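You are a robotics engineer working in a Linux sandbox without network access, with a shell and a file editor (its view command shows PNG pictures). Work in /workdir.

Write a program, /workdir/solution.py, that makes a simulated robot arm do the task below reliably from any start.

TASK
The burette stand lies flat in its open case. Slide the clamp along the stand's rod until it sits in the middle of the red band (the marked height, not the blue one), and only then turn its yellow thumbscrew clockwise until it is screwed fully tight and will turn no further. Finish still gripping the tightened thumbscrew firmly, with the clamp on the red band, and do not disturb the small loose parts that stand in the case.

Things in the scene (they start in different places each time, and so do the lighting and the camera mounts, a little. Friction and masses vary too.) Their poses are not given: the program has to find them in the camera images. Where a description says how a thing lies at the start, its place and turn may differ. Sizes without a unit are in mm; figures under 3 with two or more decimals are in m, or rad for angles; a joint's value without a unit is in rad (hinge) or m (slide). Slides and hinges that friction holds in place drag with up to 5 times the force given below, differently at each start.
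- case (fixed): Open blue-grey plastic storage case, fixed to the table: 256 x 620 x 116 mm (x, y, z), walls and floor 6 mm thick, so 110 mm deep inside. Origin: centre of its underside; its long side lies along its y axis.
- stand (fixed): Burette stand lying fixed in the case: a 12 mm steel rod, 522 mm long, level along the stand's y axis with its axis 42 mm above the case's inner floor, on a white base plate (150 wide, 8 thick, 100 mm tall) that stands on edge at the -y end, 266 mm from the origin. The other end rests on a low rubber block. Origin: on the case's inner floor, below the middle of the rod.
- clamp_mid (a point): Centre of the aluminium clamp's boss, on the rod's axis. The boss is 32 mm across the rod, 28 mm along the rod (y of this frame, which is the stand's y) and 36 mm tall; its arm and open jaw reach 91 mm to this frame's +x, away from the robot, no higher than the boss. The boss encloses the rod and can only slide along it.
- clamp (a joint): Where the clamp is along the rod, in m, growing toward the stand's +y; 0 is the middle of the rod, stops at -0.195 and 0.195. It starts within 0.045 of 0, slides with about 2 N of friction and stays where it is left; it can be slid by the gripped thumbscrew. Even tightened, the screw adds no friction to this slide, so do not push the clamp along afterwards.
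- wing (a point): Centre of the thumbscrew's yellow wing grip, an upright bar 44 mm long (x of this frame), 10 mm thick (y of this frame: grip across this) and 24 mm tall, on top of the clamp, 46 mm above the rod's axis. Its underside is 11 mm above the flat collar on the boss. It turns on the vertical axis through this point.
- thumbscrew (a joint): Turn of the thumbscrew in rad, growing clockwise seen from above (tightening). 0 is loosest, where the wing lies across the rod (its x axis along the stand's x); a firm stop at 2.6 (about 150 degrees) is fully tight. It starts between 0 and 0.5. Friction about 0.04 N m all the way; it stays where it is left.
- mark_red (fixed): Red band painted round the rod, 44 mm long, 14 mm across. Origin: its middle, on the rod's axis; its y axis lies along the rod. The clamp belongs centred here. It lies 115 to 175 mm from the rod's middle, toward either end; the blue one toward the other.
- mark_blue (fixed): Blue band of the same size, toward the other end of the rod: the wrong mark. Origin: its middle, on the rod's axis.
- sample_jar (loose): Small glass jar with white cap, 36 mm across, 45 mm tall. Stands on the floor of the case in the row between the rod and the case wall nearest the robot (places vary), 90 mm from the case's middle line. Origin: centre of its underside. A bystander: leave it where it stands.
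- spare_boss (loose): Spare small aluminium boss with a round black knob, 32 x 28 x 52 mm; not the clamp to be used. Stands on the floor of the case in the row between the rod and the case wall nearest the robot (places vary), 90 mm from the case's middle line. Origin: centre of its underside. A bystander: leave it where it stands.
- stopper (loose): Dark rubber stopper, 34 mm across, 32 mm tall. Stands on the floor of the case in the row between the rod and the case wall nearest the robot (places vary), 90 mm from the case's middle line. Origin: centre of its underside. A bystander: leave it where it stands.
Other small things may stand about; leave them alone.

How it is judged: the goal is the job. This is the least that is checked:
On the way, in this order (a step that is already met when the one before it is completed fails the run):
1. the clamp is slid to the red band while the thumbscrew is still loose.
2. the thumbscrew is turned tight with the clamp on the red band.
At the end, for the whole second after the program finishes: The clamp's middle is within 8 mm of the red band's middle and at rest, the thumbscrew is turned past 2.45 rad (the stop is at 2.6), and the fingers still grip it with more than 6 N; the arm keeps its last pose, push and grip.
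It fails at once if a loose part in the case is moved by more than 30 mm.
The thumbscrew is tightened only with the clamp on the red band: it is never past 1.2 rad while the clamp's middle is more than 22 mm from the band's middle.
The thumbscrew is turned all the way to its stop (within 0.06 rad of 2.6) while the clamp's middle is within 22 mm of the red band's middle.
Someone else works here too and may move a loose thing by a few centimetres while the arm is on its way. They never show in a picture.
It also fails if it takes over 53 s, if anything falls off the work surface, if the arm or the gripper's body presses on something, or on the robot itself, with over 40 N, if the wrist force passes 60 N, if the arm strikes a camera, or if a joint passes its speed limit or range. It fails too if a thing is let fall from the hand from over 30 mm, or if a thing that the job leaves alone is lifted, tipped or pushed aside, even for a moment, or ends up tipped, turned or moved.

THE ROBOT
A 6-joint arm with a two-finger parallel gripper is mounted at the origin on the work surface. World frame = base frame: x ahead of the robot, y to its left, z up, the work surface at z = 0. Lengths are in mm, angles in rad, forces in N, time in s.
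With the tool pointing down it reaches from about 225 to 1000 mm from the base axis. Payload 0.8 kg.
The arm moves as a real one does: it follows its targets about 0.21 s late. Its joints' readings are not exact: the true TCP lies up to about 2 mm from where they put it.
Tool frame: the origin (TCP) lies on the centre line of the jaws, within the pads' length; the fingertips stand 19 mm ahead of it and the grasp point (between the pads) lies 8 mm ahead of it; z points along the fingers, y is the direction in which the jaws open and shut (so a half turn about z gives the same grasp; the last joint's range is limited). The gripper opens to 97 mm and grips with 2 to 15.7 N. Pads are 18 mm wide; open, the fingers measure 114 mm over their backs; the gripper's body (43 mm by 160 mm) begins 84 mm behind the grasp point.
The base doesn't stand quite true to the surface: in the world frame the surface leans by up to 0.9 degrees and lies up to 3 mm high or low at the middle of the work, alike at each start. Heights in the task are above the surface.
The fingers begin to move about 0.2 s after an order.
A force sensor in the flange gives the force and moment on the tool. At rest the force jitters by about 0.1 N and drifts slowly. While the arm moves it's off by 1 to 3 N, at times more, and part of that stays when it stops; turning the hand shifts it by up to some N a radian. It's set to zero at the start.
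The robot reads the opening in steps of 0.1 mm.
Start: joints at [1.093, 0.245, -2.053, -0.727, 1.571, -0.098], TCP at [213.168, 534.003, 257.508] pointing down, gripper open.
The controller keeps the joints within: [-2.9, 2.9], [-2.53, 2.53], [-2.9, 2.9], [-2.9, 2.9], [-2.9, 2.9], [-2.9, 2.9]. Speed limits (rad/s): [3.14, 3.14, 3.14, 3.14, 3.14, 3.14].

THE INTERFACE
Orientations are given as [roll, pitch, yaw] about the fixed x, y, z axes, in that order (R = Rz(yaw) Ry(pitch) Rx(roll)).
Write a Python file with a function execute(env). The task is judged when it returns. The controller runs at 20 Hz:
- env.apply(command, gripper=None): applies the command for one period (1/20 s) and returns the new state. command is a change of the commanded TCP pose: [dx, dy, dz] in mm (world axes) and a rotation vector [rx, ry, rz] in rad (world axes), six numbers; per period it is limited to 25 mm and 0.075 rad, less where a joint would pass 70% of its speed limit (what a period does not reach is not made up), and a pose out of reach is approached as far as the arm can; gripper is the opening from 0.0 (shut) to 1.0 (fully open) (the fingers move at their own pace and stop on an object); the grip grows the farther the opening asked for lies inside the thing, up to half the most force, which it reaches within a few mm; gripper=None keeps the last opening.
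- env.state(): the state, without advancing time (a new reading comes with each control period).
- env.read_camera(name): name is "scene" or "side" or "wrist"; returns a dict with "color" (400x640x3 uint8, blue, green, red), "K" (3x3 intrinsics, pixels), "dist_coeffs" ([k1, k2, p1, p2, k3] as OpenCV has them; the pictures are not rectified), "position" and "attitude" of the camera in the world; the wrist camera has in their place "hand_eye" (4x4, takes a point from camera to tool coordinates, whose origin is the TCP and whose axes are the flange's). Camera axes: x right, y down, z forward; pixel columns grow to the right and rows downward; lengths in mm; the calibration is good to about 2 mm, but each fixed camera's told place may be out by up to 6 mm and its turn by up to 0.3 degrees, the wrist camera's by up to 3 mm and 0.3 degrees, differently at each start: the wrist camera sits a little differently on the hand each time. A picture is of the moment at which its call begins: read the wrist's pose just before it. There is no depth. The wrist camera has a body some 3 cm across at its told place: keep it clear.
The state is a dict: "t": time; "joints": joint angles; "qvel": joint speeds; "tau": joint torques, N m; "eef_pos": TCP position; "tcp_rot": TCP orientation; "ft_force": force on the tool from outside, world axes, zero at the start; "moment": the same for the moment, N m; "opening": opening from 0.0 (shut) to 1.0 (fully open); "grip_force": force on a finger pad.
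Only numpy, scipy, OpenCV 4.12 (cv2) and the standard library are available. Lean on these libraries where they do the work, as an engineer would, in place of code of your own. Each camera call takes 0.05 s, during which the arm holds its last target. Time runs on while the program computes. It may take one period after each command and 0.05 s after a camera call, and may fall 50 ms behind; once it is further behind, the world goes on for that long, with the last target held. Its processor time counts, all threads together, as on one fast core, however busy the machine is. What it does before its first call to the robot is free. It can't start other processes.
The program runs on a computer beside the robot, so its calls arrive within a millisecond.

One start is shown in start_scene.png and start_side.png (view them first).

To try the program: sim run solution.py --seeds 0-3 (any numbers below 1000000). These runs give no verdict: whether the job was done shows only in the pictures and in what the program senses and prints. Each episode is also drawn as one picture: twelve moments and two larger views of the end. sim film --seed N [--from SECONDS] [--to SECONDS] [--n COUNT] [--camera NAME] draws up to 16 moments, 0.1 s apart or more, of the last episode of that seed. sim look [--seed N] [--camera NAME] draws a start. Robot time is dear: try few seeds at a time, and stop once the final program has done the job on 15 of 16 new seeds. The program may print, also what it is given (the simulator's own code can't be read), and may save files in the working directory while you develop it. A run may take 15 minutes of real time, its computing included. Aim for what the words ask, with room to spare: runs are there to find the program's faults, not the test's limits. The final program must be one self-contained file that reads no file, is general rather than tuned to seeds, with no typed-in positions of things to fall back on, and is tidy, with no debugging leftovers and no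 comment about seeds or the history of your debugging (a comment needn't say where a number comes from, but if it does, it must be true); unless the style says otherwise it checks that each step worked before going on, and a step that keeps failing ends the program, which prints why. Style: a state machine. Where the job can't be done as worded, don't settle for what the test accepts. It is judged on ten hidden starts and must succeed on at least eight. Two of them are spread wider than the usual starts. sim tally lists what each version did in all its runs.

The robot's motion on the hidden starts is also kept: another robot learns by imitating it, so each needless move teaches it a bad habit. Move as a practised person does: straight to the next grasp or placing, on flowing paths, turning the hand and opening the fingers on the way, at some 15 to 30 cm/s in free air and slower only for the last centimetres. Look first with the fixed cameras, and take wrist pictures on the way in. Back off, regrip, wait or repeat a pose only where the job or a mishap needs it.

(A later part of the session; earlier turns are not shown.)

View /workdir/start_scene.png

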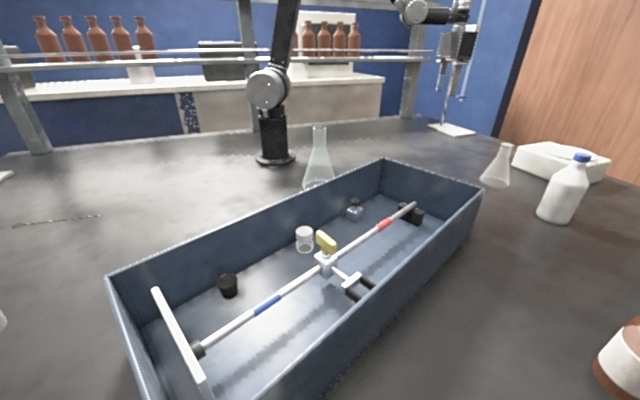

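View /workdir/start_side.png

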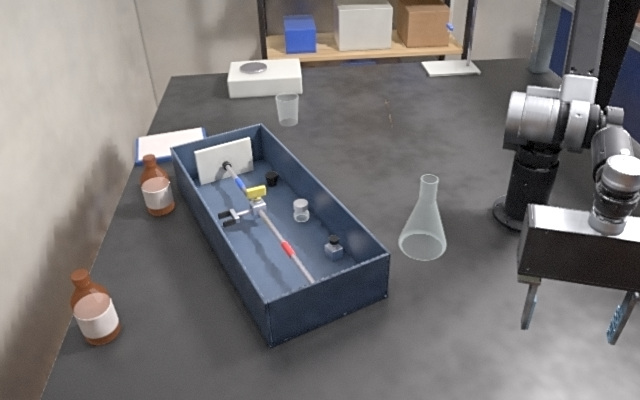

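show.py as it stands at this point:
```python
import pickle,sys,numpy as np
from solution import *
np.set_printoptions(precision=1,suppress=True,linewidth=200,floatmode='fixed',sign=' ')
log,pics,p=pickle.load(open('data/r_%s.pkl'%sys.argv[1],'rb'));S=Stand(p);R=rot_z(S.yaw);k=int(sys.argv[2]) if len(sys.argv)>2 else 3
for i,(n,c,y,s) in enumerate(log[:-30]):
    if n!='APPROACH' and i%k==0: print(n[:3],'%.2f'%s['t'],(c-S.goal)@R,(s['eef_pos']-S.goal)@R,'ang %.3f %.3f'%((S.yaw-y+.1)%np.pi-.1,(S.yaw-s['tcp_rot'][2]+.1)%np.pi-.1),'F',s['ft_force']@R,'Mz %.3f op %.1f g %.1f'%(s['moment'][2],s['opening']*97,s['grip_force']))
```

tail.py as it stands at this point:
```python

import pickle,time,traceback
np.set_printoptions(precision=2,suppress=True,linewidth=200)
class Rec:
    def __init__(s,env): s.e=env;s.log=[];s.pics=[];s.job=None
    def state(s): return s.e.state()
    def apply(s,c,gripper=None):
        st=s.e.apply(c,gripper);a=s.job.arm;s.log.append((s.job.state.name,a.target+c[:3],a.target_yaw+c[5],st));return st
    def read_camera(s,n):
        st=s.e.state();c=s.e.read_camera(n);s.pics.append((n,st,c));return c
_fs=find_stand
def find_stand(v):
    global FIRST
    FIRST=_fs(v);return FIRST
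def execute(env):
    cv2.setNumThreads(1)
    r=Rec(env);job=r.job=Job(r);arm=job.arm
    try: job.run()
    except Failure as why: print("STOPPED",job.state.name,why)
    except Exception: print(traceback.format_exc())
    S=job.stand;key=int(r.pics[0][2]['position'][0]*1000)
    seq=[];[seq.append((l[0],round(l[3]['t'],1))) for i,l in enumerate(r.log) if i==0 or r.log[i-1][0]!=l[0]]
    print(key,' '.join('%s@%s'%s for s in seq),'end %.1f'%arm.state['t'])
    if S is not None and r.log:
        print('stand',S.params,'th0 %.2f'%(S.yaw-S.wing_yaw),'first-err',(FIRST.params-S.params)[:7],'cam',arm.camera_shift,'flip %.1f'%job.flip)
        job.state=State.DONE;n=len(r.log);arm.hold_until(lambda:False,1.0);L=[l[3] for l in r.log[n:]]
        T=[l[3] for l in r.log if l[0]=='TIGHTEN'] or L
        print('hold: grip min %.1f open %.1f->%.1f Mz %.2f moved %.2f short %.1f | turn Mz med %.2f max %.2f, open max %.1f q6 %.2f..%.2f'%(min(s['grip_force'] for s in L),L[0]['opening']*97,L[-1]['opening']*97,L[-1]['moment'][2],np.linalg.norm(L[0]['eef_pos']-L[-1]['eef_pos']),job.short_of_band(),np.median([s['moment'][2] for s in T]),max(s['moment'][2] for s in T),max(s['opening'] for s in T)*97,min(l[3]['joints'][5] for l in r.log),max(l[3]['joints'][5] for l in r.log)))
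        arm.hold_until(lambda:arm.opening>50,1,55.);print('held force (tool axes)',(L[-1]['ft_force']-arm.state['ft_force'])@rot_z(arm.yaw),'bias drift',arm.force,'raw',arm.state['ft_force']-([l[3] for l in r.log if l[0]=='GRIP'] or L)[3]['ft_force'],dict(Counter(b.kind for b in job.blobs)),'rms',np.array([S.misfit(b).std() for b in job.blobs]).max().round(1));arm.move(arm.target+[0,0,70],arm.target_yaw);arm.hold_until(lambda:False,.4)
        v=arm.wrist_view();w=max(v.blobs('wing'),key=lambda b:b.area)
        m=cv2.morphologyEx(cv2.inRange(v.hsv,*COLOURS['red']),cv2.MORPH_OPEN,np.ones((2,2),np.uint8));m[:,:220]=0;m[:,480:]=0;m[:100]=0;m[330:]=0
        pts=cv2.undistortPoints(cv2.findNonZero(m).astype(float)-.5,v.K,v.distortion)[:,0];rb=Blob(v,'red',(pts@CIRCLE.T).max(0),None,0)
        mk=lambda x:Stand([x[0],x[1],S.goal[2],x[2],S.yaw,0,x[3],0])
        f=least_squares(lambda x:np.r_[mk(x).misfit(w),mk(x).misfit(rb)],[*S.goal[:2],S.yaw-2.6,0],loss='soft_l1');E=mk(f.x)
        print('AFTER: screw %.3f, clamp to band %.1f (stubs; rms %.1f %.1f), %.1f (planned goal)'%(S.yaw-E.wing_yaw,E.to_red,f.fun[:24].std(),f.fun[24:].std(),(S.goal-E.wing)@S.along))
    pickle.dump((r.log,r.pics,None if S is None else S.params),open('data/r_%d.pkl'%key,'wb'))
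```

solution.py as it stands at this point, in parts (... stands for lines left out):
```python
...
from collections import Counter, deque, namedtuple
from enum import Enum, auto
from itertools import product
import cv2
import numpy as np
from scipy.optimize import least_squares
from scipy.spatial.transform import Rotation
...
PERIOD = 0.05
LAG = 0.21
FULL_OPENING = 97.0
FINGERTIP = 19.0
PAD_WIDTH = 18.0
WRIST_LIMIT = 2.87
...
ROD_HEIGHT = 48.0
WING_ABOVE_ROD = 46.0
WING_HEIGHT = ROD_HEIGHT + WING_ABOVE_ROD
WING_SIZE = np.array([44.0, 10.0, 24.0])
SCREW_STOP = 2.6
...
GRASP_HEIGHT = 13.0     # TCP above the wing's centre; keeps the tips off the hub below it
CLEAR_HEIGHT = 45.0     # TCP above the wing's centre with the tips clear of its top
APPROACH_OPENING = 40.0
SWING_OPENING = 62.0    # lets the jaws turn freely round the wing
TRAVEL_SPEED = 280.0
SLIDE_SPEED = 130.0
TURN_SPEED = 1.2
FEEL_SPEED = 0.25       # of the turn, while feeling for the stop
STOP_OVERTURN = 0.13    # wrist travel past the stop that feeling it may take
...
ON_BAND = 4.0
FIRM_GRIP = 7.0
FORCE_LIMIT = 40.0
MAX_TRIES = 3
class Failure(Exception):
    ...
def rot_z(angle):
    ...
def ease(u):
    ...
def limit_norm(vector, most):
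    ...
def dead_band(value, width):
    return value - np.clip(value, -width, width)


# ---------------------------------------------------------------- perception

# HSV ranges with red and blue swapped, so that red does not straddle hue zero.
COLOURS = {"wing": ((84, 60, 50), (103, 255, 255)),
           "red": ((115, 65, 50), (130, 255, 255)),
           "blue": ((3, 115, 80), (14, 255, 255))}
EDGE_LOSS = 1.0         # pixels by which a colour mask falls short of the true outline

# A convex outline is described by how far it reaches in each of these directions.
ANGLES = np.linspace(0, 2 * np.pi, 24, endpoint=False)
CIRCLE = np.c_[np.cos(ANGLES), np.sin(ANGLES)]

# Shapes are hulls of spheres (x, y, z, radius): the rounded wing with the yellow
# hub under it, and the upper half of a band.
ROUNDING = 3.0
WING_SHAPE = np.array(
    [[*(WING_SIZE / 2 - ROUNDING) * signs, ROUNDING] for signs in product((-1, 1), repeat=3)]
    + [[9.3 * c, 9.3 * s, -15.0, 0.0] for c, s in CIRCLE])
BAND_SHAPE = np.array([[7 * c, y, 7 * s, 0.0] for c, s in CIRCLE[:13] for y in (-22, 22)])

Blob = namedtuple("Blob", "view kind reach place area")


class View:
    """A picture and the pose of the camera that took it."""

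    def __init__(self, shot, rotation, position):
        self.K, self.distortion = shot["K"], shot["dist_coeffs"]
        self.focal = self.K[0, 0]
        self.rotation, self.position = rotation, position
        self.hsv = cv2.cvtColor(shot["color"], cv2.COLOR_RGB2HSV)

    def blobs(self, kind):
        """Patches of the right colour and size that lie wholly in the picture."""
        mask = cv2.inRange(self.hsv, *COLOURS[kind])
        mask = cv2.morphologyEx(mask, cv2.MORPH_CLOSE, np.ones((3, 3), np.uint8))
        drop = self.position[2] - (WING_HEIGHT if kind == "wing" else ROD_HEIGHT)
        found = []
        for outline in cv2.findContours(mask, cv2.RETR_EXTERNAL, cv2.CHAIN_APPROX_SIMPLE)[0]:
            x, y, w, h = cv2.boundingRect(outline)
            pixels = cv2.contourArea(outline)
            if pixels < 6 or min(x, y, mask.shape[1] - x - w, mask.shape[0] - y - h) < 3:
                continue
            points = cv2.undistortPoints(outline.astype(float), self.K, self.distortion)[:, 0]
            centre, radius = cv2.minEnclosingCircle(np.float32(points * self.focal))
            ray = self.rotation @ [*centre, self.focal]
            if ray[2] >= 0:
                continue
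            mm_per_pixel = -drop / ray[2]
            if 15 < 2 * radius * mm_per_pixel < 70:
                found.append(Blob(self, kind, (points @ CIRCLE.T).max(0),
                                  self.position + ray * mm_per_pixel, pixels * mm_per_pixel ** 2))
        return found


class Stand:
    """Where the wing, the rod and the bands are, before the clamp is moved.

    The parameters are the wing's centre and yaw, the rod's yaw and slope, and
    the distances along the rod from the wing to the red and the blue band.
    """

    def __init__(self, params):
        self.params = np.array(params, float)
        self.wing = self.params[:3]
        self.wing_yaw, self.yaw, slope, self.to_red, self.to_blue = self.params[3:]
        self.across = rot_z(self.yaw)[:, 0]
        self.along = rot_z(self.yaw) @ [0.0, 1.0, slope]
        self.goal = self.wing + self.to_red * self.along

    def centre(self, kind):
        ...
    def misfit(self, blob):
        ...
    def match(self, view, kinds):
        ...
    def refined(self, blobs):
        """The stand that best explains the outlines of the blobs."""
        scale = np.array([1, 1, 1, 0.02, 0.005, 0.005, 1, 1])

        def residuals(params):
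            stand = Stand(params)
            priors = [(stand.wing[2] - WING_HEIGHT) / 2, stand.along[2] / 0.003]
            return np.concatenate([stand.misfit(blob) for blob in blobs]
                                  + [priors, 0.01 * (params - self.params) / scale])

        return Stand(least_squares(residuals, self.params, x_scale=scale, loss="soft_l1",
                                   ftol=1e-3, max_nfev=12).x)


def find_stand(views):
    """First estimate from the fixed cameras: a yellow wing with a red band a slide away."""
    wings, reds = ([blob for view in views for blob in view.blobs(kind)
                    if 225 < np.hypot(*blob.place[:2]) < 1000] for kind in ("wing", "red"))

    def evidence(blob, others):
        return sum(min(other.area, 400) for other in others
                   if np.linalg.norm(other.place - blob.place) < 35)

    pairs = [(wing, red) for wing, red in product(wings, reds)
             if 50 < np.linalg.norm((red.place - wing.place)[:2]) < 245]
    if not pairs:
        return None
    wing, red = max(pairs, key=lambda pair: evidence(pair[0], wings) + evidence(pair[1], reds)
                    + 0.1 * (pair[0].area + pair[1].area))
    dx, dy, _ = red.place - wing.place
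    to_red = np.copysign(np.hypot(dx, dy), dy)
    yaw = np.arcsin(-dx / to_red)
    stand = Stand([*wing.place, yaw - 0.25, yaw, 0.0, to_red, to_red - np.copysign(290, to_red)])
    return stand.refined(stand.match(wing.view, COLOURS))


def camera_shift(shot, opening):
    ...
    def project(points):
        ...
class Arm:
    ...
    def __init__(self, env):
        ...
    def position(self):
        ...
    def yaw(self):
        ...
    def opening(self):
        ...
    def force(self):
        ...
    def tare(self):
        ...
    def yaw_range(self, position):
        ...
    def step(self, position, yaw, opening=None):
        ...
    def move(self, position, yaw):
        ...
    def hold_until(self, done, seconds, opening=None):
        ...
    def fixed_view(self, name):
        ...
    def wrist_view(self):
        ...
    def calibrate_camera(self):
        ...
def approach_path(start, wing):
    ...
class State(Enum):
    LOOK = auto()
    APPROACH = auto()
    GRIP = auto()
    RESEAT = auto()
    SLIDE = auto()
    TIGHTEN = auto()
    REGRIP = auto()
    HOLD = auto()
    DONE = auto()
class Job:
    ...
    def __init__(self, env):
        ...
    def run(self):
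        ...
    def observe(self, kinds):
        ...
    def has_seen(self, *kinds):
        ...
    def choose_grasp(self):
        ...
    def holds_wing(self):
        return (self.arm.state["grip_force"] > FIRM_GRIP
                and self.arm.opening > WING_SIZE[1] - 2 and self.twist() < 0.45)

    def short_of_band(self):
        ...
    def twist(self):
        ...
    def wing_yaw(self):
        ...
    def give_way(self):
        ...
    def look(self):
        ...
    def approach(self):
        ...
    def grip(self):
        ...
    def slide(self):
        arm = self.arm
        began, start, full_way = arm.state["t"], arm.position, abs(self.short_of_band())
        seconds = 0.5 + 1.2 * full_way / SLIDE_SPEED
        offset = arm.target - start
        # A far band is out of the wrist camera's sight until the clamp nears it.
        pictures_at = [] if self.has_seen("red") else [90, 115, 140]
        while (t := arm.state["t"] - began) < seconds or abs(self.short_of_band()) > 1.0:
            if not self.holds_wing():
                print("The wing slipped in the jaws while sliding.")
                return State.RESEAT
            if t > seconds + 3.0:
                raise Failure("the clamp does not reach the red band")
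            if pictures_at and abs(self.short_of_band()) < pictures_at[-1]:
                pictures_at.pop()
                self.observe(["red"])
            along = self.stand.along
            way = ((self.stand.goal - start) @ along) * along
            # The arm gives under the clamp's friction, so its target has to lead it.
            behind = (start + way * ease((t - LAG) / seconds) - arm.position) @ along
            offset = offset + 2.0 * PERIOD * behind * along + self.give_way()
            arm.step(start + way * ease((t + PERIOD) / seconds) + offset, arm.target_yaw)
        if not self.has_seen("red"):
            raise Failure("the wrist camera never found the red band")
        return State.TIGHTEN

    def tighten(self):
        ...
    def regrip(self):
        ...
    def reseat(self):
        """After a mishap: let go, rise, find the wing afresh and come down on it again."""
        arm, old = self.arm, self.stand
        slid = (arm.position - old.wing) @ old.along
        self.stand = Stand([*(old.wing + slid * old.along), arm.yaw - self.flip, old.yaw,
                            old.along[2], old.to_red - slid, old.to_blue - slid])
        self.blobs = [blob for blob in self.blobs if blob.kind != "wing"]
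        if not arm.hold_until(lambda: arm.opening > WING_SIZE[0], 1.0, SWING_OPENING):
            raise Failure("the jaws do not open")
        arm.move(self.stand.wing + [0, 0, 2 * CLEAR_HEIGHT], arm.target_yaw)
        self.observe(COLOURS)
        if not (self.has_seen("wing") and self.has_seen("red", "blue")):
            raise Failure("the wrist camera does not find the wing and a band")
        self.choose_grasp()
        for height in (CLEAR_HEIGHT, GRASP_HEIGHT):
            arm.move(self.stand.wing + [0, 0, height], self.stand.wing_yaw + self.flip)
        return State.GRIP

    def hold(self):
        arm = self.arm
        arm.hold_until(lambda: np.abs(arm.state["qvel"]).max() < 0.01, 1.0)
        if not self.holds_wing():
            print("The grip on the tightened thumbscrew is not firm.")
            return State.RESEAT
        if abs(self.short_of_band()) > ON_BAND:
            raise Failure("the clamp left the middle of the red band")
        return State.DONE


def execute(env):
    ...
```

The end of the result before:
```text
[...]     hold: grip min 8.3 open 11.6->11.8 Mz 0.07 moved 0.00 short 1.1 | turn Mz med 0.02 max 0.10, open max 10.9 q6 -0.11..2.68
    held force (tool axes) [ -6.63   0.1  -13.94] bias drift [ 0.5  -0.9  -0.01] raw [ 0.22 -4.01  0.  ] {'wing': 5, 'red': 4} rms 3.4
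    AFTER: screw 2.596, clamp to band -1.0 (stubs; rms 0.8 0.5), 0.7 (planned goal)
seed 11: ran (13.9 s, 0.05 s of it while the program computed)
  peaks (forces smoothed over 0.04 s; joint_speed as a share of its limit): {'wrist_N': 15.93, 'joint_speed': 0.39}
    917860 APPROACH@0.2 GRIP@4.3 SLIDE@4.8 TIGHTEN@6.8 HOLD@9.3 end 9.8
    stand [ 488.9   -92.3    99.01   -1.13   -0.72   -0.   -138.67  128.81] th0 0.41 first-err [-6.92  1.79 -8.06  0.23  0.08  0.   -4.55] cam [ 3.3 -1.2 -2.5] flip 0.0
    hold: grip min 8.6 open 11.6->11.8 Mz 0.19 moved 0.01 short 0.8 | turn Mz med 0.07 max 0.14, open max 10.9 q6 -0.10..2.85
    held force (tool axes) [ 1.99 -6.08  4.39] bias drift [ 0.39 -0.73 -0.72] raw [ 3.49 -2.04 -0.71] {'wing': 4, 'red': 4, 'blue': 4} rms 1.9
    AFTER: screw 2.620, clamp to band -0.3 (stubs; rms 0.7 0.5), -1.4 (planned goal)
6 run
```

```bash
cd /workdir; python3 show.py 917428 3; echo; python3 show.py 956487 4; echo;  python3 show.py 930697 4
cat > ov.py <<'E'
import pickle,sys
from solution import *
rows=[]
for k in sys.argv[1:]:
    log,pics,p=pickle.load(open('data/r_%s.pkl'%k,'rb'));row=[]
    for n,st,c in [pics[1]]+pics[3:8:2]:
        im=c['color'].copy();h=cv2.cvtColor(im,cv2.COLOR_RGB2HSV)
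        for kk in COLOURS:
            m=cv2.morphologyEx(cv2.inRange(h,*COLOURS[kk]),cv2.MORPH_CLOSE,np.ones((3,3),np.uint8));cv2.drawContours(im,cv2.findContours(m,0,2)[0],-1,(0,255,0))
        row.append(im[60:340,70:570])
    rows.append(np.hstack(row))
cv2.imwrite('m1.png',np.vstack(rows))
E
python3 ov.py 924768 956487 930697 926282 917860
```

View /workdir/m1.png

```text
GRI 4.11 [ -0.4 172.1   7.3] [   0.0  172.6   13.0] ang 0.321 0.320 F [-0.9 -4.3 -0.1] Mz -0.046 op 40.0 g 0.0
GRI 4.26 [ -0.4 172.1   7.3] [ -0.2 172.6   9.3] ang 0.321 0.321 F [-1.3 -4.1 -0.1] Mz -0.053 op 40.0 g 0.0
GRI 4.41 [ -0.4 172.1   7.3] [ -0.1 172.6   8.6] ang 0.321 0.321 F [-1.2 -4.1  0.3] Mz -0.040 op 23.9 g 0.0
SLI 4.56 [ -0.5 171.8   7.4] [ -0.2 172.2   8.4] ang 0.321 0.321 F [-4.1 -4.8  4.8] Mz -0.044 op 10.0 g 7.9
SLI 4.71 [ -0.8 167.8   7.4] [ -0.2 172.1   8.4] ang 0.321 0.321 F [-4.6 -3.8  4.9] Mz -0.042 op 10.0 g 7.9
SLI 4.86 [ -1.1 159.5   7.5] [ -0.2 171.3   8.4] ang 0.321 0.322 F [-6.0  0.2  9.2] Mz -0.027 op 10.0 g 7.9
SLI 5.01 [ -1.8 147.3   7.8] [   0.2  165.6    7.9] ang 0.321 0.320 F [-7.0  0.8 14.6] Mz -0.029 op 10.0 g 7.9
SLI 5.16 [ -2.4 132.1   8.2] [   0.6  155.1    7.2] ang 0.321 0.320 F [-5.3  0.4 13.2] Mz -0.048 op 10.0 g 7.9
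SLI 5.31 [ -2.8 114.9   8.5] [   0.4  141.0    7.4] ang 0.321 0.320 F [-2.6 -0.1 10.4] Mz -0.028 op 10.0 g 7.9
SLI 5.46 [-3.0 96.5  8.8] [   0.3  124.6    7.6] ang 0.321 0.320 F [ 0.1  1.1  9.5] Mz -0.032 op 10.0 g 7.9
SLI 5.66 [-3.3 71.1  9.0] [   0.2  103.0    7.7] ang 0.321 0.320 F [ 0.6  0.7  7.9] Mz -0.029 op 10.0 g 7.9
SLI 5.91 [-2.0 54.1 12.4] [-0.0 75.1  8.0] ang 0.321 0.321 F [ 2.5  0.3  3.0] Mz -0.001 op 10.0 g 7.8
SLI 6.06 [-1.7 32.5 13.0] [-0.1 60.3  8.2] ang 0.321 0.320 F [ 4.0  1.5 -2.3] Mz -0.030 op 10.0 g 7.8
SLI 6.21 [-1.2 18.3 13.4] [-0.2 42.6  8.4] ang 0.321 0.321 F [ 4.1  1.2 -2.1] Mz -0.002 op 10.0 g 7.8
SLI 6.36 [-0.8  7.3 13.7] [-0.2 27.3  8.5] ang 0.321 0.321 F [ 3.3  1.0 -1.2] Mz -0.016 op 10.0 g 7.8
SLI 6.51 [-0.3 -0.2 13.9] [-0.3 15.0  8.6] ang 0.321 0.321 F [ 4.9  0.1 -1.3] Mz -0.039 op 10.0 g 7.8
SLI 6.66 [ 0.4 -3.6 14.0] [-0.5  6.2  8.6] ang 0.321 0.322 F [ 8.4  0.1  0.1] Mz -0.042 op 10.0 g 7.8
SLI 6.81 [ 1.4 -3.8 14.1] [-0.5  1.3  8.7] ang 0.321 0.322 F [ 7.9 -0.8 -1.2] Mz -0.045 op 10.0 g 7.8
TIG 6.96 [ 2.3 -2.0 14.0] [-0.5 -0.3  8.7] ang 0.351 0.322 F [ 6.8 -1.0 -2.4] Mz -0.031 op 10.0 g 7.8
TIG 7.11 [ 3.0 -0.6 13.9] [-0.5 -0.3  8.7] ang 0.471 0.348 F [ 4.6 -0.6 -0.8] Mz 0.082 op 10.1 g 7.9
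TIG 7.26 [ 3.4 -0.0 13.9] [-0.4 -0.3  8.7] ang 0.651 0.444 F [ 3.2 -1.0 -1.2] Mz 0.104 op 10.1 g 7.9
TIG 7.41 [  3.7   0.2  13.9] [-0.4 -0.4  8.7] ang 0.831 0.595 F [ 0.7 -2.0 -1.2] Mz 0.092 op 10.1 g 7.9
TIG 7.56 [  3.8   0.3  13.9] [-0.4 -0.5  8.7] ang 1.011 0.767 F [ 0.1 -2.8 -0.5] Mz 0.098 op 10.1 g 7.9
TIG 7.71 [  3.9   0.4  13.9] [-0.5 -0.6  8.7] ang 1.191 0.946 F [-1.8 -3.3  0.5] Mz 0.094 op 10.1 g 7.9
TIG 7.86 [  3.9   0.4  13.9] [-0.5 -0.7  8.7] ang 1.371 1.125 F [-3.4 -3.1  2.5] Mz 0.097 op 10.3 g 7.9
TIG 8.01 [  3.8   0.4  13.9] [-0.6 -0.7  8.6] ang 1.551 1.305 F [-6.8 -4.0  3.9] Mz 0.078 op 10.3 g 8.0
TIG 8.16 [  3.5   0.4  14.0] [-0.7 -0.8  8.6] ang 1.731 1.485 F [-8.6 -2.9  4.2] Mz 0.114 op 10.3 g 8.0
TIG 8.31 [  3.1   0.4  14.1] [-0.8 -0.8  8.6] ang 1.911 1.665 F [-11.1  -3.0   6.8] Mz 0.086 op 10.4 g 8.0
TIG 8.46 [  2.3   0.4  14.2] [-0.9 -0.8  8.5] ang 2.091 1.845 F [-13.1  -1.8   7.9] Mz 0.104 op 10.5 g 8.0
TIG 8.61 [  1.3   0.4  14.4] [-1.0 -0.7  8.5] ang 2.271 2.025 F [-16.2  -1.4   9.8] Mz 0.095 op 10.6 g 8.0
TIG 8.76 [  0.1   0.4  14.6] [-1.1 -0.7  8.5] ang 2.432 2.204 F [-16.4  -1.3   9.5] Mz 0.099 op 10.5 g 8.0
TIG 8.91 [-0.8  0.4 14.7] [-1.5 -0.6  8.6] ang 2.538 2.366 F [-8.5 -0.2  3.2] Mz 0.088 op 10.5 g 8.0
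TIG 9.06 [-0.9  0.4 14.7] [-1.8 -0.5  8.6] ang 2.608 2.488 F [-5.3  1.1 -0.2] Mz 0.084 op 10.5 g 7.9
TIG 9.21 [-0.9  0.4 14.7] [-1.9 -0.4  8.7] ang 2.652 2.574 F [-4.6  1.1 -0.9] Mz 0.089 op 10.5 g 7.9
TIG 9.36 [-0.9  0.4 14.7] [-1.9 -0.4  8.7] ang 2.690 2.631 F [-5.0  1.4 -0.4] Mz 0.068 op 10.4 g 7.9
TIG 9.51 [-0.9  0.4 14.7] [-2.2 -0.5  8.9] ang 2.727 2.675 F [-0.8  0.7 -7.6] Mz 0.100 op 10.9 g 8.1
TIG 9.66 [-0.4  0.4 14.4] [-2.6 -0.6  9.4] ang 2.765 2.715 F [  1.2   0.1 -12.0] Mz 0.100 op 11.5 g 8.2
HOL 9.81 [-0.3  0.4 14.3] [-2.6 -0.7  9.5] ang 2.777 2.751 F [ -0.8  -0.4 -10.4] Mz 0.168 op 12.0 g 8.9
HOL 9.96 [-0.3  0.4 14.3] [-2.7 -0.7 10.2] ang 2.777 2.772 F [ -2.2   0.2 -14.3] Mz 0.103 op 12.4 g 8.0
HOL 10.11 [-0.3  0.4 14.3] [-2.7 -0.7 11.6] ang 2.777 2.778 F [ -5.4  -0.0 -15.2] Mz 0.075 op 12.5 g 7.9
HOL 10.26 [-0.3  0.4 14.3] [-2.5 -0.6 12.7] ang 2.777 2.779 F [ -6.9  -1.7 -15.9] Mz 0.087 op 12.5 g 7.9
DON 10.41 [-0.3  0.4 14.3] [-2.4 -0.4 13.3] ang 2.777 2.779 F [ -6.7  -3.4 -15.6] Mz 0.090 op 12.5 g 7.9
DON 10.56 [-0.3  0.4 14.3] [-2.4 -0.2 13.3] ang 2.777 2.779 F [ -6.7  -3.6 -16.0] Mz 0.087 op 12.5 g 7.8
DON 10.71 [-0.3  0.4 14.3] [-2.4  0.2 13.3] ang 2.777 2.778 F [ -7.0  -3.8 -15.9] Mz 0.081 op 12.5 g 7.8
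DON 10.86 [-0.3  0.4 14.3] [-2.4  0.6 13.3] ang 2.777 2.778 F [ -7.1  -4.0 -15.5] Mz 0.079 op 12.5 g 7.8
DON 11.01 [-0.3  0.4 14.3] [-2.4  0.9 13.3] ang 2.777 2.778 F [ -7.1  -3.6 -15.8] Mz 0.081 op 12.5 g 7.8
DON 11.16 [-0.3  0.4 14.3] [-2.0  1.0 13.7] ang 2.777 2.777 F [-10.5  -3.2 -14.0] Mz 0.104 op 12.4 g 7.9
DON 11.31 [-0.3  0.4 14.3] [-1.7  1.2 14.4] ang 2.777 2.777 F [ -9.8  -3.5 -14.3] Mz 0.088 op 12.4 g 7.9

GRI 4.31 [   0.0 -116.9    9.8] [   0.1 -116.5   11.8] ang 0.303 0.301 F [ 8.2  3.4  0.4] Mz 0.151 op 40.0 g 0.0
GRI 4.51 [   0.0 -116.9    9.8] [   0.3 -116.5   10.9] ang 0.303 0.302 F [ 7.8  2.9  0.4] Mz 0.144 op 16.6 g 0.0
SLI 4.71 [  -0.0 -113.9    9.9] [   0.2 -116.7   10.9] ang 0.303 0.303 F [ 6.1  1.6  2.9] Mz 0.047 op 10.0 g 7.8
SLI 4.91 [  -0.0 -102.0   10.2] [   0.1 -115.7   10.8] ang 0.303 0.308 F [ 8.8 -0.4  6.7] Mz 0.182 op 10.0 g 7.9
SLI 5.11 [  0.2 -83.4  10.8] [   0.0 -104.1   10.8] ang 0.303 0.308 F [11.2 -0.5  0.6] Mz 0.176 op 10.0 g 7.8
SLI 5.31 [  0.7 -61.5  11.4] [  0.0 -86.3  10.7] ang 0.303 0.308 F [12.7 -0.9 -2.1] Mz 0.179 op 10.0 g 7.8
SLI 5.51 [  1.3 -39.0  12.0] [  0.1 -65.3  10.6] ang 0.303 0.308 F [13.2 -0.9 -4.2] Mz 0.154 op 10.0 g 7.8
SLI 5.71 [  1.9 -18.7  12.4] [  0.1 -43.6  10.4] ang 0.303 0.308 F [12.9 -1.2 -5.8] Mz 0.127 op 10.0 g 7.8
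SLI 5.91 [ 2.6 -3.5 12.7] [  0.2 -23.9  10.3] ang 0.303 0.308 F [12.1 -0.7 -4.9] Mz 0.127 op 10.0 g 7.8
SLI 6.11 [  3.0   3.6  12.7] [ 0.2 -8.9 10.2] ang 0.303 0.308 F [11.3 -1.2 -4.6] Mz 0.128 op 10.0 g 7.8
SLI 6.31 [  3.3   4.2  12.5] [ 0.3 -0.2 10.2] ang 0.303 0.305 F [ 10.3   0.8 -11.1] Mz 0.048 op 10.0 g 7.9
TIG 6.51 [  3.4   1.1  12.0] [  0.3   2.3  10.2] ang 0.403 0.315 F [  9.1  -0.5 -13.6] Mz 0.271 op 10.0 g 7.9
TIG 6.71 [  3.4   0.1  11.5] [  0.3   2.4  10.3] ang 0.633 0.422 F [  8.0  -0.6 -12.7] Mz 0.293 op 10.3 g 8.0
TIG 6.91 [ 3.4 -0.2 11.0] [  0.3   2.5  10.3] ang 0.873 0.626 F [  5.4  -1.5 -11.7] Mz 0.312 op 10.3 g 8.0
TIG 7.11 [ 3.4 -0.3 10.6] [  0.3   2.6  10.3] ang 1.113 0.860 F [  3.3  -1.9 -12.0] Mz 0.273 op 10.3 g 8.0
TIG 7.31 [ 2.9 -0.3 10.3] [  0.4   2.9  10.3] ang 1.353 1.098 F [-1.2 -2.1 -8.1] Mz 0.242 op 10.6 g 8.1
TIG 7.51 [ 1.9 -0.3 10.0] [  0.3   3.1  10.3] ang 1.593 1.338 F [-4.7 -2.5 -5.8] Mz 0.244 op 11.0 g 8.2
TIG 7.71 [ 0.5 -0.3  9.8] [  0.2   3.2  10.3] ang 1.833 1.579 F [-9.2 -1.8 -6.5] Mz 0.220 op 11.5 g 8.3
TIG 7.91 [-0.9 -0.3  9.7] [-0.1  3.2 10.3] ang 2.073 1.819 F [-7.9 -1.6 -5.0] Mz 0.187 op 11.4 g 8.3
TIG 8.11 [-2.2 -0.3  9.6] [-0.4  3.2 10.2] ang 2.313 2.060 F [-9.7  0.9 -2.9] Mz 0.146 op 11.4 g 8.3
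TIG 8.31 [-3.5 -0.3  9.5] [-0.7  3.3 10.2] ang 2.515 2.298 F [-7.9  1.9 -1.6] Mz 0.169 op 11.4 g 8.3
TIG 8.51 [-4.3 -0.3  9.5] [-1.0  3.5 10.2] ang 2.632 2.490 F [-7.3  2.7 -2.7] Mz 0.118 op 11.4 g 8.2
TIG 8.71 [-4.9 -0.3  9.4] [-1.2  3.6 10.2] ang 2.700 2.614 F [-5.2  3.8 -3.4] Mz 0.110 op 11.4 g 8.2
TIG 8.91 [-5.2 -0.3  9.3] [-1.3  3.6 10.2] ang 2.750 2.689 F [-3.9  4.9 -4.0] Mz 0.093 op 11.4 g 8.1
TIG 9.11 [-5.3 -0.3  9.2] [-1.6  3.4 10.2] ang 2.800 2.745 F [ 0.9  7.2 -2.4] Mz 0.160 op 12.0 g 8.9
HOL 9.31 [-5.1 -0.3  9.2] [-2.0  2.6 10.4] ang 2.825 2.794 F [ 3.0  7.4 -6.4] Mz 0.169 op 12.8 g 9.5
HOL 9.51 [-5.1 -0.3  9.2] [-2.1  2.6 10.3] ang 2.825 2.817 F [ 0.8  7.2 -4.7] Mz 0.207 op 13.2 g 9.9
HOL 9.71 [-5.1 -0.3  9.2] [-2.1  2.6 10.3] ang 2.825 2.821 F [ 1.4  7.0 -4.0] Mz 0.187 op 13.3 g 9.9
DON 9.91 [-5.1 -0.3  9.2] [-2.1  2.6 10.3] ang 2.825 2.822 F [ 1.3  6.9 -3.9] Mz 0.189 op 13.3 g 9.9
DON 10.11 [-5.1 -0.3  9.2] [-2.1  2.6 10.3] ang 2.825 2.822 F [ 1.3  7.3 -4.0] Mz 0.208 op 13.3 g 9.9
DON 10.31 [-5.1 -0.3  9.2] [-2.1  2.6 10.3] ang 2.825 2.822 F [ 1.4  7.1 -4.1] Mz 0.177 op 13.3 g 9.9
DON 10.51 [-5.1 -0.3  9.2] [-2.1  2.6 10.3] ang 2.825 2.822 F [ 1.7  7.2 -4.0] Mz 0.184 op 13.3 g 9.9
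DON 10.71 [-5.1 -0.3  9.2] [-2.1  2.6 10.3] ang 2.825 2.822 F [ 1.4  7.0 -4.1] Mz 0.202 op 13.3 g 9.9

GRI 3.90 [   0.0 -145.4   13.0] [   0.2 -145.1   16.4] ang 0.170 0.169 F [-3.0 -2.0 -0.6] Mz 0.074 op 40.0 g 0.0
GRI 4.10 [   0.0 -145.4   13.0] [   0.3 -145.2   14.3] ang 0.170 0.170 F [-2.5 -1.0 -0.6] Mz 0.060 op 30.8 g 0.0
SLI 4.30 [   0.0 -145.1   13.0] [   0.4 -145.1   14.1] ang 0.170 0.170 F [-3.0  0.1  0.6] Mz 0.156 op 10.3 g 7.8
SLI 4.50 [   0.0 -138.1   13.0] [   0.4 -145.1   14.1] ang 0.170 0.172 F [-2.5 -0.2  0.5] Mz 0.164 op 10.4 g 7.9
SLI 4.70 [   0.0 -123.0   13.0] [   0.4 -142.4   14.1] ang 0.170 0.178 F [ -2.6 -11.6  -1.1] Mz 0.226 op 10.4 g 8.0
SLI 4.90 [  -0.3 -101.4   13.2] [   0.6 -129.1   13.6] ang 0.170 0.180 F [ -9.3 -10.8  15.5] Mz 0.145 op 10.5 g 7.8
SLI 5.10 [ -1.1 -76.8  13.7] [   0.7 -108.4   12.6] ang 0.170 0.180 F [ -7.9 -11.4  15.6] Mz 0.160 op 10.5 g 7.8
SLI 5.30 [ -1.7 -52.0  14.2] [  0.3 -84.2  12.4] ang 0.170 0.180 F [ -4.0 -12.0   7.7] Mz 0.187 op 10.5 g 7.9
SLI 5.50 [ -1.7 -29.3  14.4] [ -0.1 -59.6  12.3] ang 0.170 0.179 F [ -4.5 -10.5   5.3] Mz 0.206 op 10.4 g 7.9
SLI 5.70 [ -1.7 -10.5  14.5] [ -0.5 -36.9  12.2] ang 0.170 0.179 F [  0.3 -12.1  -2.0] Mz 0.207 op 10.4 g 7.9
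SLI 5.90 [-0.8  2.2 14.3] [ -1.4 -18.2  12.3] ang 0.170 0.179 F [ 10.0 -10.7  -9.6] Mz 0.245 op 10.4 g 7.9
SLI 6.10 [  0.9   6.8  14.0] [-1.8 -5.6 12.3] ang 0.170 0.178 F [  8.0 -10.5 -11.4] Mz 0.238 op 10.4 g 7.9
SLI 6.30 [  2.2   7.2  13.6] [-1.8 -0.3 12.3] ang 0.170 0.178 F [  5.9 -10.9 -13.7] Mz 0.251 op 10.4 g 7.9
TIG 6.50 [  2.8   2.3  13.4] [-1.5  0.5 12.2] ang 0.270 0.190 F [  0.3 -10.2  -2.7] Mz 0.256 op 10.6 g 8.1
TIG 6.70 [  2.8   0.7  13.4] [-1.5  0.4 12.1] ang 0.500 0.294 F [ -1.9 -10.1  -1.6] Mz 0.276 op 10.6 g 8.2
TIG 6.90 [  2.8   0.2  13.4] [-1.5  0.0 12.1] ang 0.740 0.498 F [-5.3 -7.4  1.4] Mz 0.279 op 10.6 g 8.2
TIG 7.10 [  2.4   0.1  13.4] [-1.5 -0.3 12.1] ang 0.980 0.731 F [-8.4 -7.6  2.2] Mz 0.271 op 10.9 g 8.3
TIG 7.30 [  1.7   0.0  13.5] [-1.5 -0.7 12.1] ang 1.220 0.970 F [-11.2  -7.8   4.2] Mz 0.299 op 11.4 g 8.4
TIG 7.50 [  0.6   0.0  13.6] [-1.6 -1.0 12.0] ang 1.460 1.211 F [-14.5  -8.8   5.3] Mz 0.307 op 12.2 g 8.7
TIG 7.70 [-0.9  0.0 13.8] [-1.9 -1.2 11.9] ang 1.700 1.451 F [-15.2  -7.6  11.0] Mz 0.291 op 12.5 g 8.8
TIG 7.90 [-2.5  0.0 14.3] [-2.5 -1.2 11.8] ang 1.940 1.691 F [-15.0  -6.5  15.5] Mz 0.301 op 12.5 g 8.7
TIG 8.10 [-3.8  0.0 14.8] [-3.1 -1.1 11.8] ang 2.180 1.931 F [-11.0  -5.6  10.0] Mz 0.273 op 12.7 g 8.5
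TIG 8.30 [-4.3  0.0 15.1] [-3.8 -1.0 11.9] ang 2.420 2.171 F [-5.8 -3.2  4.2] Mz 0.282 op 12.7 g 8.4
TIG 8.50 [-4.3  0.0 15.1] [-4.2 -0.8 11.9] ang 2.603 2.404 F [-5.3 -0.9  3.5] Mz 0.252 op 12.5 g 8.3
TIG 8.70 [-4.4  0.0 15.2] [-4.5 -0.6 11.9] ang 2.708 2.582 F [-4.8  0.4  2.5] Mz 0.247 op 12.5 g 8.3
TIG 8.90 [-4.4  0.0 15.2] [-4.6 -0.4 11.9] ang 2.769 2.693 F [-3.2  0.2  2.2] Mz 0.221 op 12.5 g 8.2
TIG 9.10 [-4.4  0.0 15.2] [-4.7 -0.3 11.9] ang 2.819 2.762 F [-4.5  0.5  1.3] Mz 0.239 op 12.5 g 8.3
TIG 9.30 [-4.1  0.0 15.0] [-4.8 -0.1 12.2] ang 2.869 2.815 F [  3.6  -0.1 -12.8] Mz 0.349 op 13.4 g 10.0
HOL 9.50 [-4.1  0.0 15.0] [-4.8 -0.1 12.3] ang 2.869 2.854 F [  5.0  -0.3 -12.6] Mz 0.356 op 14.2 g 10.8
HOL 9.70 [-4.1  0.0 15.0] [-4.7 -0.1 12.3] ang 2.869 2.865 F [  5.1  -0.2 -11.4] Mz 0.341 op 14.4 g 10.6
DON 9.90 [-4.1  0.0 15.0] [-4.7 -0.1 12.3] ang 2.869 2.867 F [  5.1  -0.2 -11.1] Mz 0.363 op 14.4 g 10.8
DON 10.10 [-4.1  0.0 15.0] [-4.7 -0.1 12.3] ang 2.869 2.867 F [  4.9  -0.1 -11.3] Mz 0.352 op 14.4 g 10.8
DON 10.30 [-4.1  0.0 15.0] [-4.7 -0.1 12.3] ang 2.869 2.867 F [  4.9  -0.2 -11.4] Mz 0.347 op 14.4 g 10.8
DON 10.50 [-4.1  0.0 15.0] [-4.7 -0.1 12.3] ang 2.869 2.867 F [  4.8  -0.1 -11.5] Mz 0.363 op 14.4 g 10.8
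DON 10.70 [-4.1  0.0 15.0] [-4.7 -0.1 12.3] ang 2.869 2.867 F [  4.9  -0.2 -11.5] Mz 0.351 op 14.4 g 10.8
DON 10.90 [-4.1  0.0 15.0] [-4.7 -0.1 12.3] ang 2.869 2.867 F [  4.9  -0.1 -11.5] Mz 0.358 op 14.4 g 10.8
```

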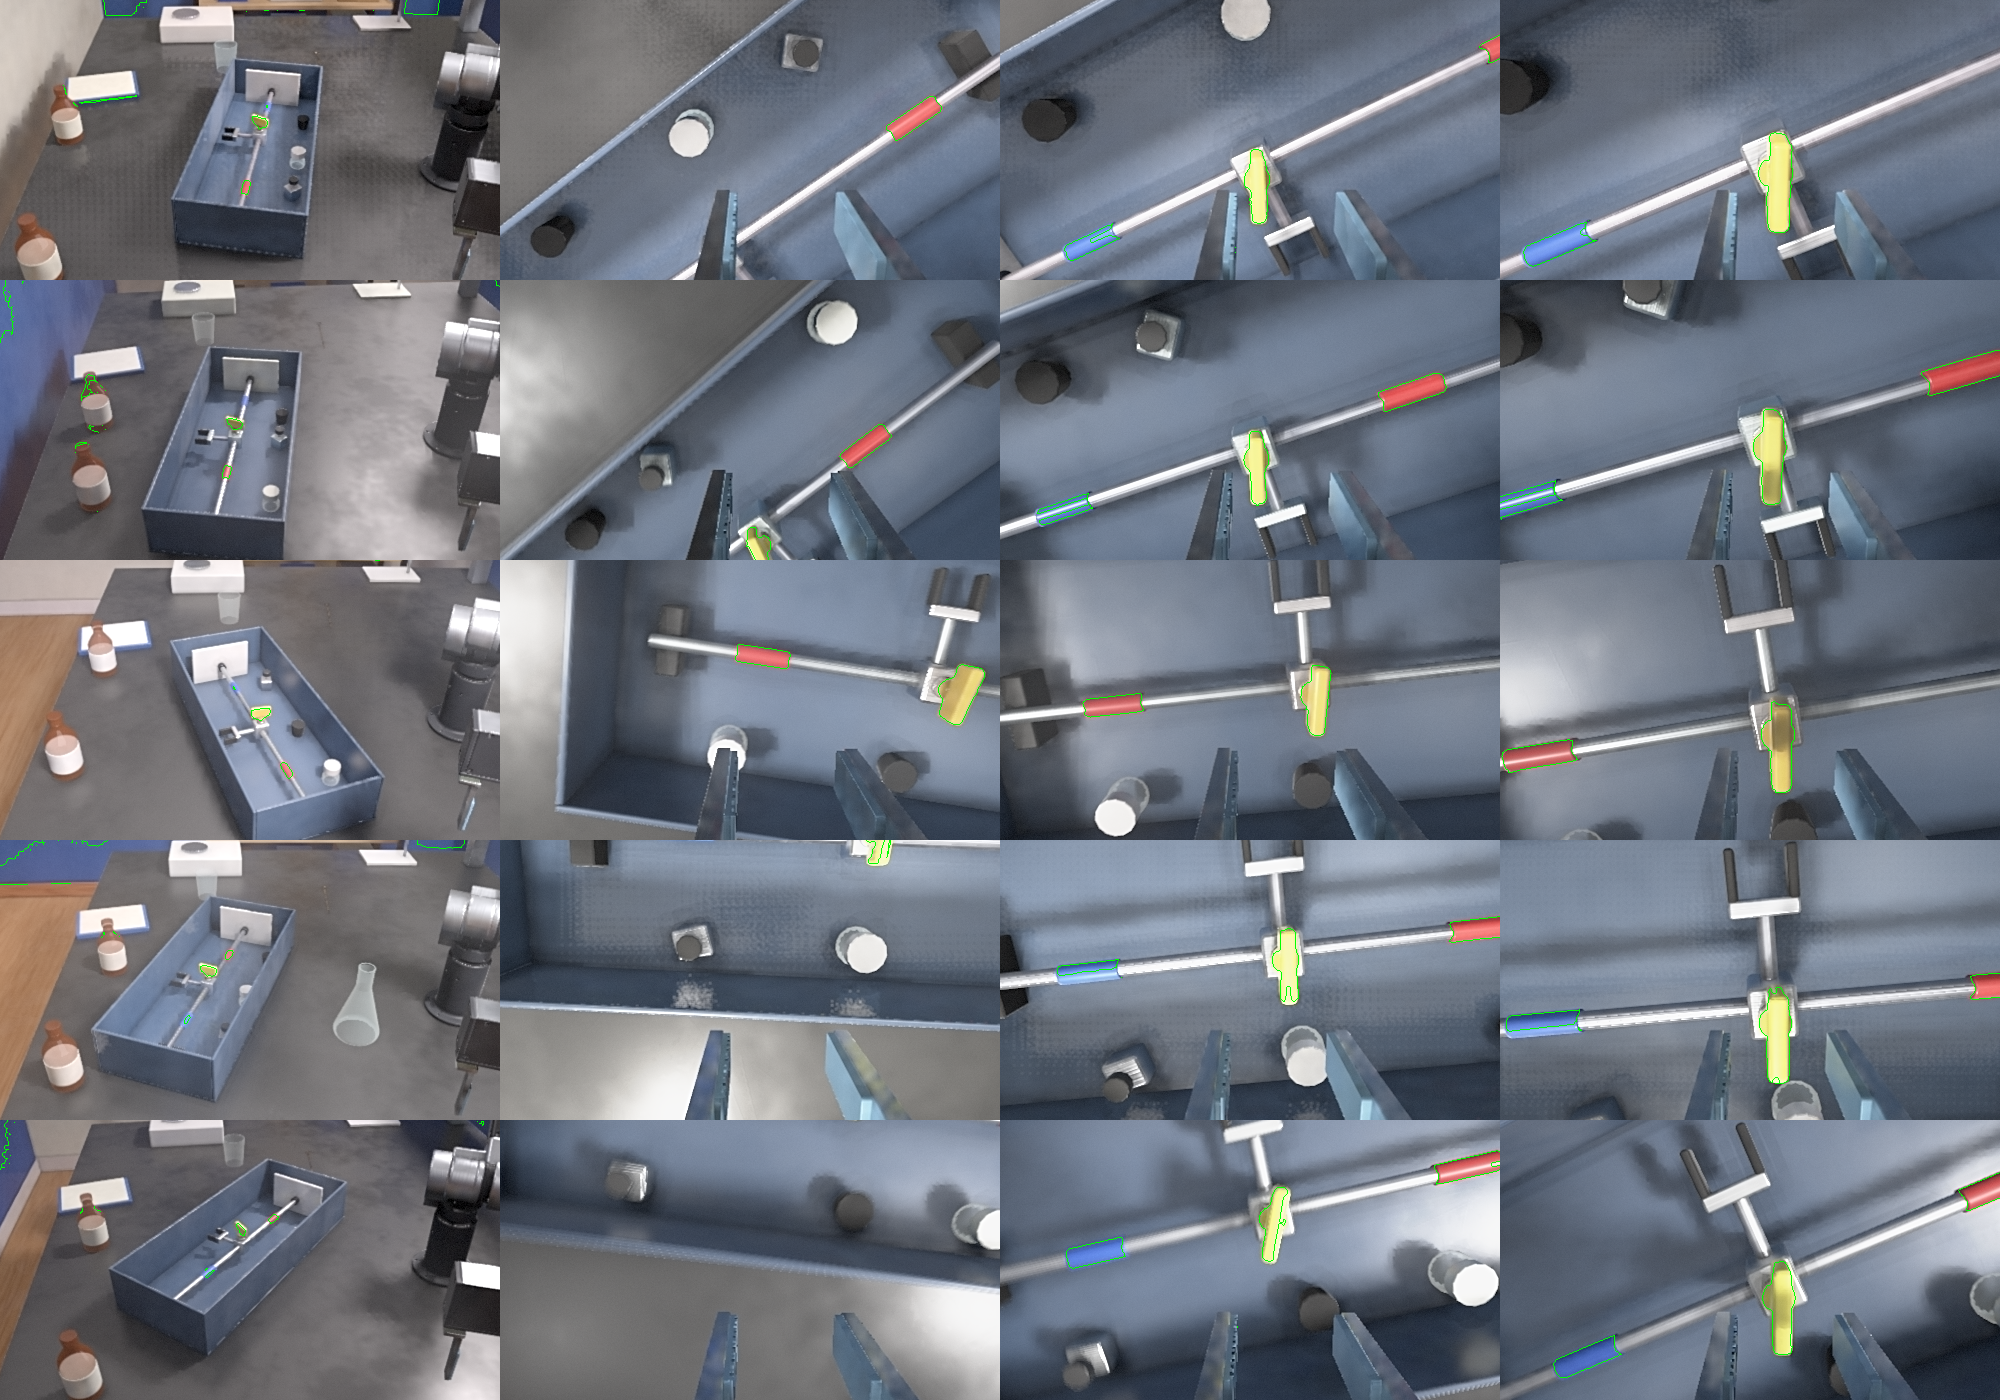

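```bash
cd /workdir; python3 - <<'E'
s=open('solution.py').read()
def rep(a,b):
    global s
    assert s.count(a)==1,a
    s=s.replace(a,b)
rep("the rod's yaw and slope, and\n    the distances","the rod's yaw, and the\n    distances")
rep("self.yaw, slope, self.to_red","self.yaw, self.to_red")
rep('''        self.across = rot_z(self.yaw)[:, 0]
        self.along = rot_z(self.yaw) @ [0.0, 1.0, slope]
''','''        self.across, self.along, _ = rot_z(self.yaw).T
''')
rep("0.02, 0.005, 0.005, 1, 1","0.02, 0.005, 1, 1")
rep('''            priors = [(stand.wing[2] - WING_HEIGHT) / 2, stand.along[2] / 0.003]
            return np.concatenate([stand.misfit(blob) for blob in blobs]
                                  + [priors, 0.01 * (params - self.params) / scale])''','''            priors = np.r_[(stand.wing[2] - WING_HEIGHT) / 2, 0.01 * (params - self.params) / scale]
            return np.concatenate([stand.misfit(blob) for blob in blobs] + [priors])''')
rep("yaw - 0.25, yaw, 0.0, to_red","yaw - 0.25, yaw, to_red")
rep("old.along[2], old.to_red","old.to_red")
rep('(84, 60, 50)','(84, 42, 50)')
rep('(115, 65, 50)','(115, 55, 50)')
rep('else 7)','else 5.5)')
rep("[90, 115, 140]","[95, 140]")
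rep('''            behind = (start + way * ease((t - LAG) / seconds) - arm.position) @ along
''','''            due = ease((t - LAG * np.linspace(0.5, 1.6, 3)) / seconds).mean()
            behind = (start + way * due - arm.position) @ along
''')
rep("self.twist() < 0.45","self.twist() < 0.5")
rep('''    def hold(self):
        arm = self.arm
''','''    def hold(self):
        """Keep the grip and the turn against the stop, but ask for no further shift."""
        arm = self.arm
        arm.step(arm.position, arm.target_yaw)
''')
open('solution.py','w').write(s)
t=open('tail.py').read()
t=t.replace("S.yaw,0,x[3],0","S.yaw,x[3],0").replace("[:7]","[:6]")
open('tail.py','w').write(t)
E
cat > off.py <<'E'
import pickle,glob,time
from solution import *
np.set_printoptions(precision=2,suppress=True,linewidth=200)
fv=lambda c:View(c,Rotation.from_euler('xyz',c['attitude']).as_matrix(),c['position'])
for f in sorted(glob.glob('data/r_*.pkl')):
    log,pics,p=pickle.load(open(f,'rb'));V=[fv(pics[i][2]) for i in(0,1)];F=S=find_stand(V);sh=camera_shift(pics[2][2],97);B=[]
    for n,st,c in pics[3:-1]:
        T=Rotation.from_euler('xyz',st['tcp_rot']).as_matrix();H=c['hand_eye'];B+=S.match(View(c,T@H[:3,:3],st['eef_pos']+T@(H[:3,3]+sh)),COLOURS);S=S.refined(B)
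    print(f[7:13],S.params,'first err',(F.params-S.params)[:6],' '.join('%s%.1f/%.1f'%(b.kind[0],S.misfit(b).mean(),S.misfit(b).std()) for b in B))
    for v,nm in zip(V,('scene','side')):
        for k in('wing','red'):
            for b in v.blobs(k):
                if 225<np.hypot(*b.place[:2])<1000:
                    q=(b.place-v.position)@v.rotation;u=np.int32(cv2.projectPoints(q[None],np.zeros(3),np.zeros(3),v.K,v.distortion)[0].ravel()+.5);P=v.hsv[max(0,u[1]-4):u[1]+5,max(0,u[0]-4):u[0]+5];m=cv2.inRange(P,*COLOURS[k])>0
                    print('     ',nm,k,'ok   ' if np.linalg.norm(b.place-S.centre(k))<35 else 'FALSE',b.place[:2].round(),int(b.area),np.median(P[m],axis=0) if m.any() else '')
E
python3 off.py
```

```text
917428 [ 674.39  126.2    97.08   -0.35   -0.04 -174.11  113.55] first err [ 1.29  4.48 -2.74  0.07  0.01 -6.3 ] w-0.2/0.8 w-1.1/0.7 w-0.6/0.3 b-0.1/0.8 w-0.3/0.6 b0.4/1.1 w-0.1/0.5 b0.1/1.1 b0.5/2.0 r-2.0/0.9 r-2.0/0.8
      scene wing ok    [673. 128.] 550 [ 96.  86. 167.]
      scene red ok    [670. -44.] 513 [121.   77.5 220. ]
      side wing ok    [676. 131.] 962 [ 95. 125. 233.]
      side red ok    [671. -53.] 349 [123.  106.5 232. ]
917860 [ 488.84  -92.47  100.18   -1.14   -0.72 -138.    128.11] first err [-1.48  2.69 -7.05 -0.01  0.09 -5.42] w-0.2/1.2 w0.1/0.8 r-0.2/0.9 b0.6/1.4 w0.5/1.0 r-0.1/0.6 b0.8/1.2 w0.7/1.4 r-0.1/0.9 b0.8/0.9
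      scene wing ok    [484. -90.] 715 [ 93.   79.  168.5]
      scene red ok    [ 394. -201.] 165 [122.   82.5 138.5]
      side wing ok    [497. -94.] 497 [ 92.   82.5 126.5]
      side wing FALSE [ 125. -960.] 203 [103.  76. 192.]
      side red ok    [ 399. -206.] 376 [124.  90. 196.]
      side red FALSE [ 872. -315.] 52 [116.   64.5 118. ]
924768 [ 455.66 -107.28   98.75   -0.66   -0.24  197.66 -141.68] first err [-1.23  0.45 -4.41  0.04 -0.    6.13] r-1.0/0.8 w0.6/0.9 r-1.1/0.7 w-0.2/0.5 r-0.8/1.1 b0.3/0.6 w-0.5/0.4 b0.2/1.0 w-0.5/0.5 b0.2/0.5
      scene wing ok    [ 458. -103.] 484 [ 98.  79. 160.]
      scene red ok    [503.  91.] 565 [121.   90.  179.5]
      side wing FALSE [108. 288.] 123 [101.  47.  73.]
      side wing ok    [ 455. -107.] 968 [ 97.  131.5 158. ]
      side red ok    [502.  83.] 447 [122. 124. 217.]
926282 [ 603.94  -52.18   98.79   -0.45   -0.37 -139.39  144.08] first err [-2.14  9.99 -4.44  0.08  0.03 -6.53] w-0.2/0.6 w0.5/0.8 r-0.7/0.4 w0.3/0.9 r-0.9/0.4 w0.3/0.7 r-0.8/0.4 w0.2/0.6 r-0.9/0.3
      scene red ok    [ 553. -180.] 597 [121.   97.  156.5]
      side wing ok    [602. -42.] 976 [ 93. 112. 198.]
      side red ok    [ 550. -178.] 398 [123.5  93.  213. ]
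930697 [ 493.19   55.96   97.92    0.14    0.29  144.72 -149.27] first err [ 3.37 18.27 -3.52  0.02  0.03 -4.69] w-0.8/0.7 r-0.8/0.7 w-0.4/0.6 r-0.6/0.5 w-0.3/0.7 r-0.3/0.3 w0.4/1.0 r-0.1/0.6 w0.8/1.5 r0.0/0.8
      scene wing ok    [487.  55.] 604 [ 99.  92. 146.]
      scene red ok    [450. 201.] 180 [122.  75. 135.]
      side wing ok    [497.  71.] 995 [ 97. 114. 253.]
      side red ok    [453. 205.] 428 [123. 115. 232.]
939223 [ 547.6   106.99   95.49   -0.48   -0.4  -183.03  122.97] first err [ 0.5   5.78 -1.63  0.04  0.02 -6.1 ] w-0.2/0.5 b0.2/1.0 w-0.5/0.6 r-0.7/0.8 b-0.0/0.5 w-0.1/0.4 r-0.7/0.8 b-0.0/0.7 w-0.4/0.4 r-0.8/0.8 b0.2/0.6 w-0.3/0.4 b0.4/0.8
      scene wing ok    [546. 110.] 348 [ 98.  60. 179.]
      scene red ok    [472. -59.] 395 [121.  92. 170.]
      side wing ok    [549. 113.] 850 [ 99. 116. 149.]
      side red ok    [479. -62.] 397 [123.   97.5 230. ]
      side red FALSE [ 953. -296.] 42 [117.  60. 112.]
941651 [ 449.2  -112.54   98.61   -0.31    0.04  135.88 -144.03] first err [-1.57 -4.41 -3.94  0.05 -0.07 10.09] w-0.9/1.2 r-0.9/0.8 w-0.7/0.4 r-1.0/0.5 w-0.6/0.5 r-0.7/0.6 w-0.4/0.5 r-0.8/0.6 w-0.4/0.5 r-0.9/0.7
      scene wing ok    [ 455. -113.] 343 [ 96.   56.5 235. ]
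      scene red ok    [451.  24.] 446 [121.   75.5 216.5]
      side wing ok    [ 447. -122.] 1178 [ 96. 122. 254.]
      side wing FALSE [  43. -865.] 212 [103.  66.  73.]
      side wing FALSE [  77. -888.] 216 [103.  74.  75.]
      side wing FALSE [-120. -954.] 464 [103.  77. 190.]
      side red ok    [443.  15.] 437 [122.5 111.  229. ]
956487 [ 536.9     4.05   99.16   -0.52   -0.22  116.73 -152.85] first err [ -2.61 -11.47  -5.35  -0.08  -0.04  15.32] w-0.4/0.7 w-0.0/0.6 r-1.0/0.6 w0.2/0.4 r-1.0/0.5 w0.3/0.6 r-1.0/0.6 w0.6/0.8 r-1.0/0.8 b0.8/1.0
      scene wing ok    [550.   5.] 307 [ 93.  59. 158.]
      scene red ok    [570. 120.] 589 [122.  92. 160.]
      side wing ok    [535.  -7.] 796 [ 95.  97. 131.]
      side red ok    [560. 106.] 430 [123.  95. 203.]
      side red FALSE [885.  -9.] 158 [115.  96. 113.]
      side red FALSE [869. -79.] 90 [115.  67.  75.]
```

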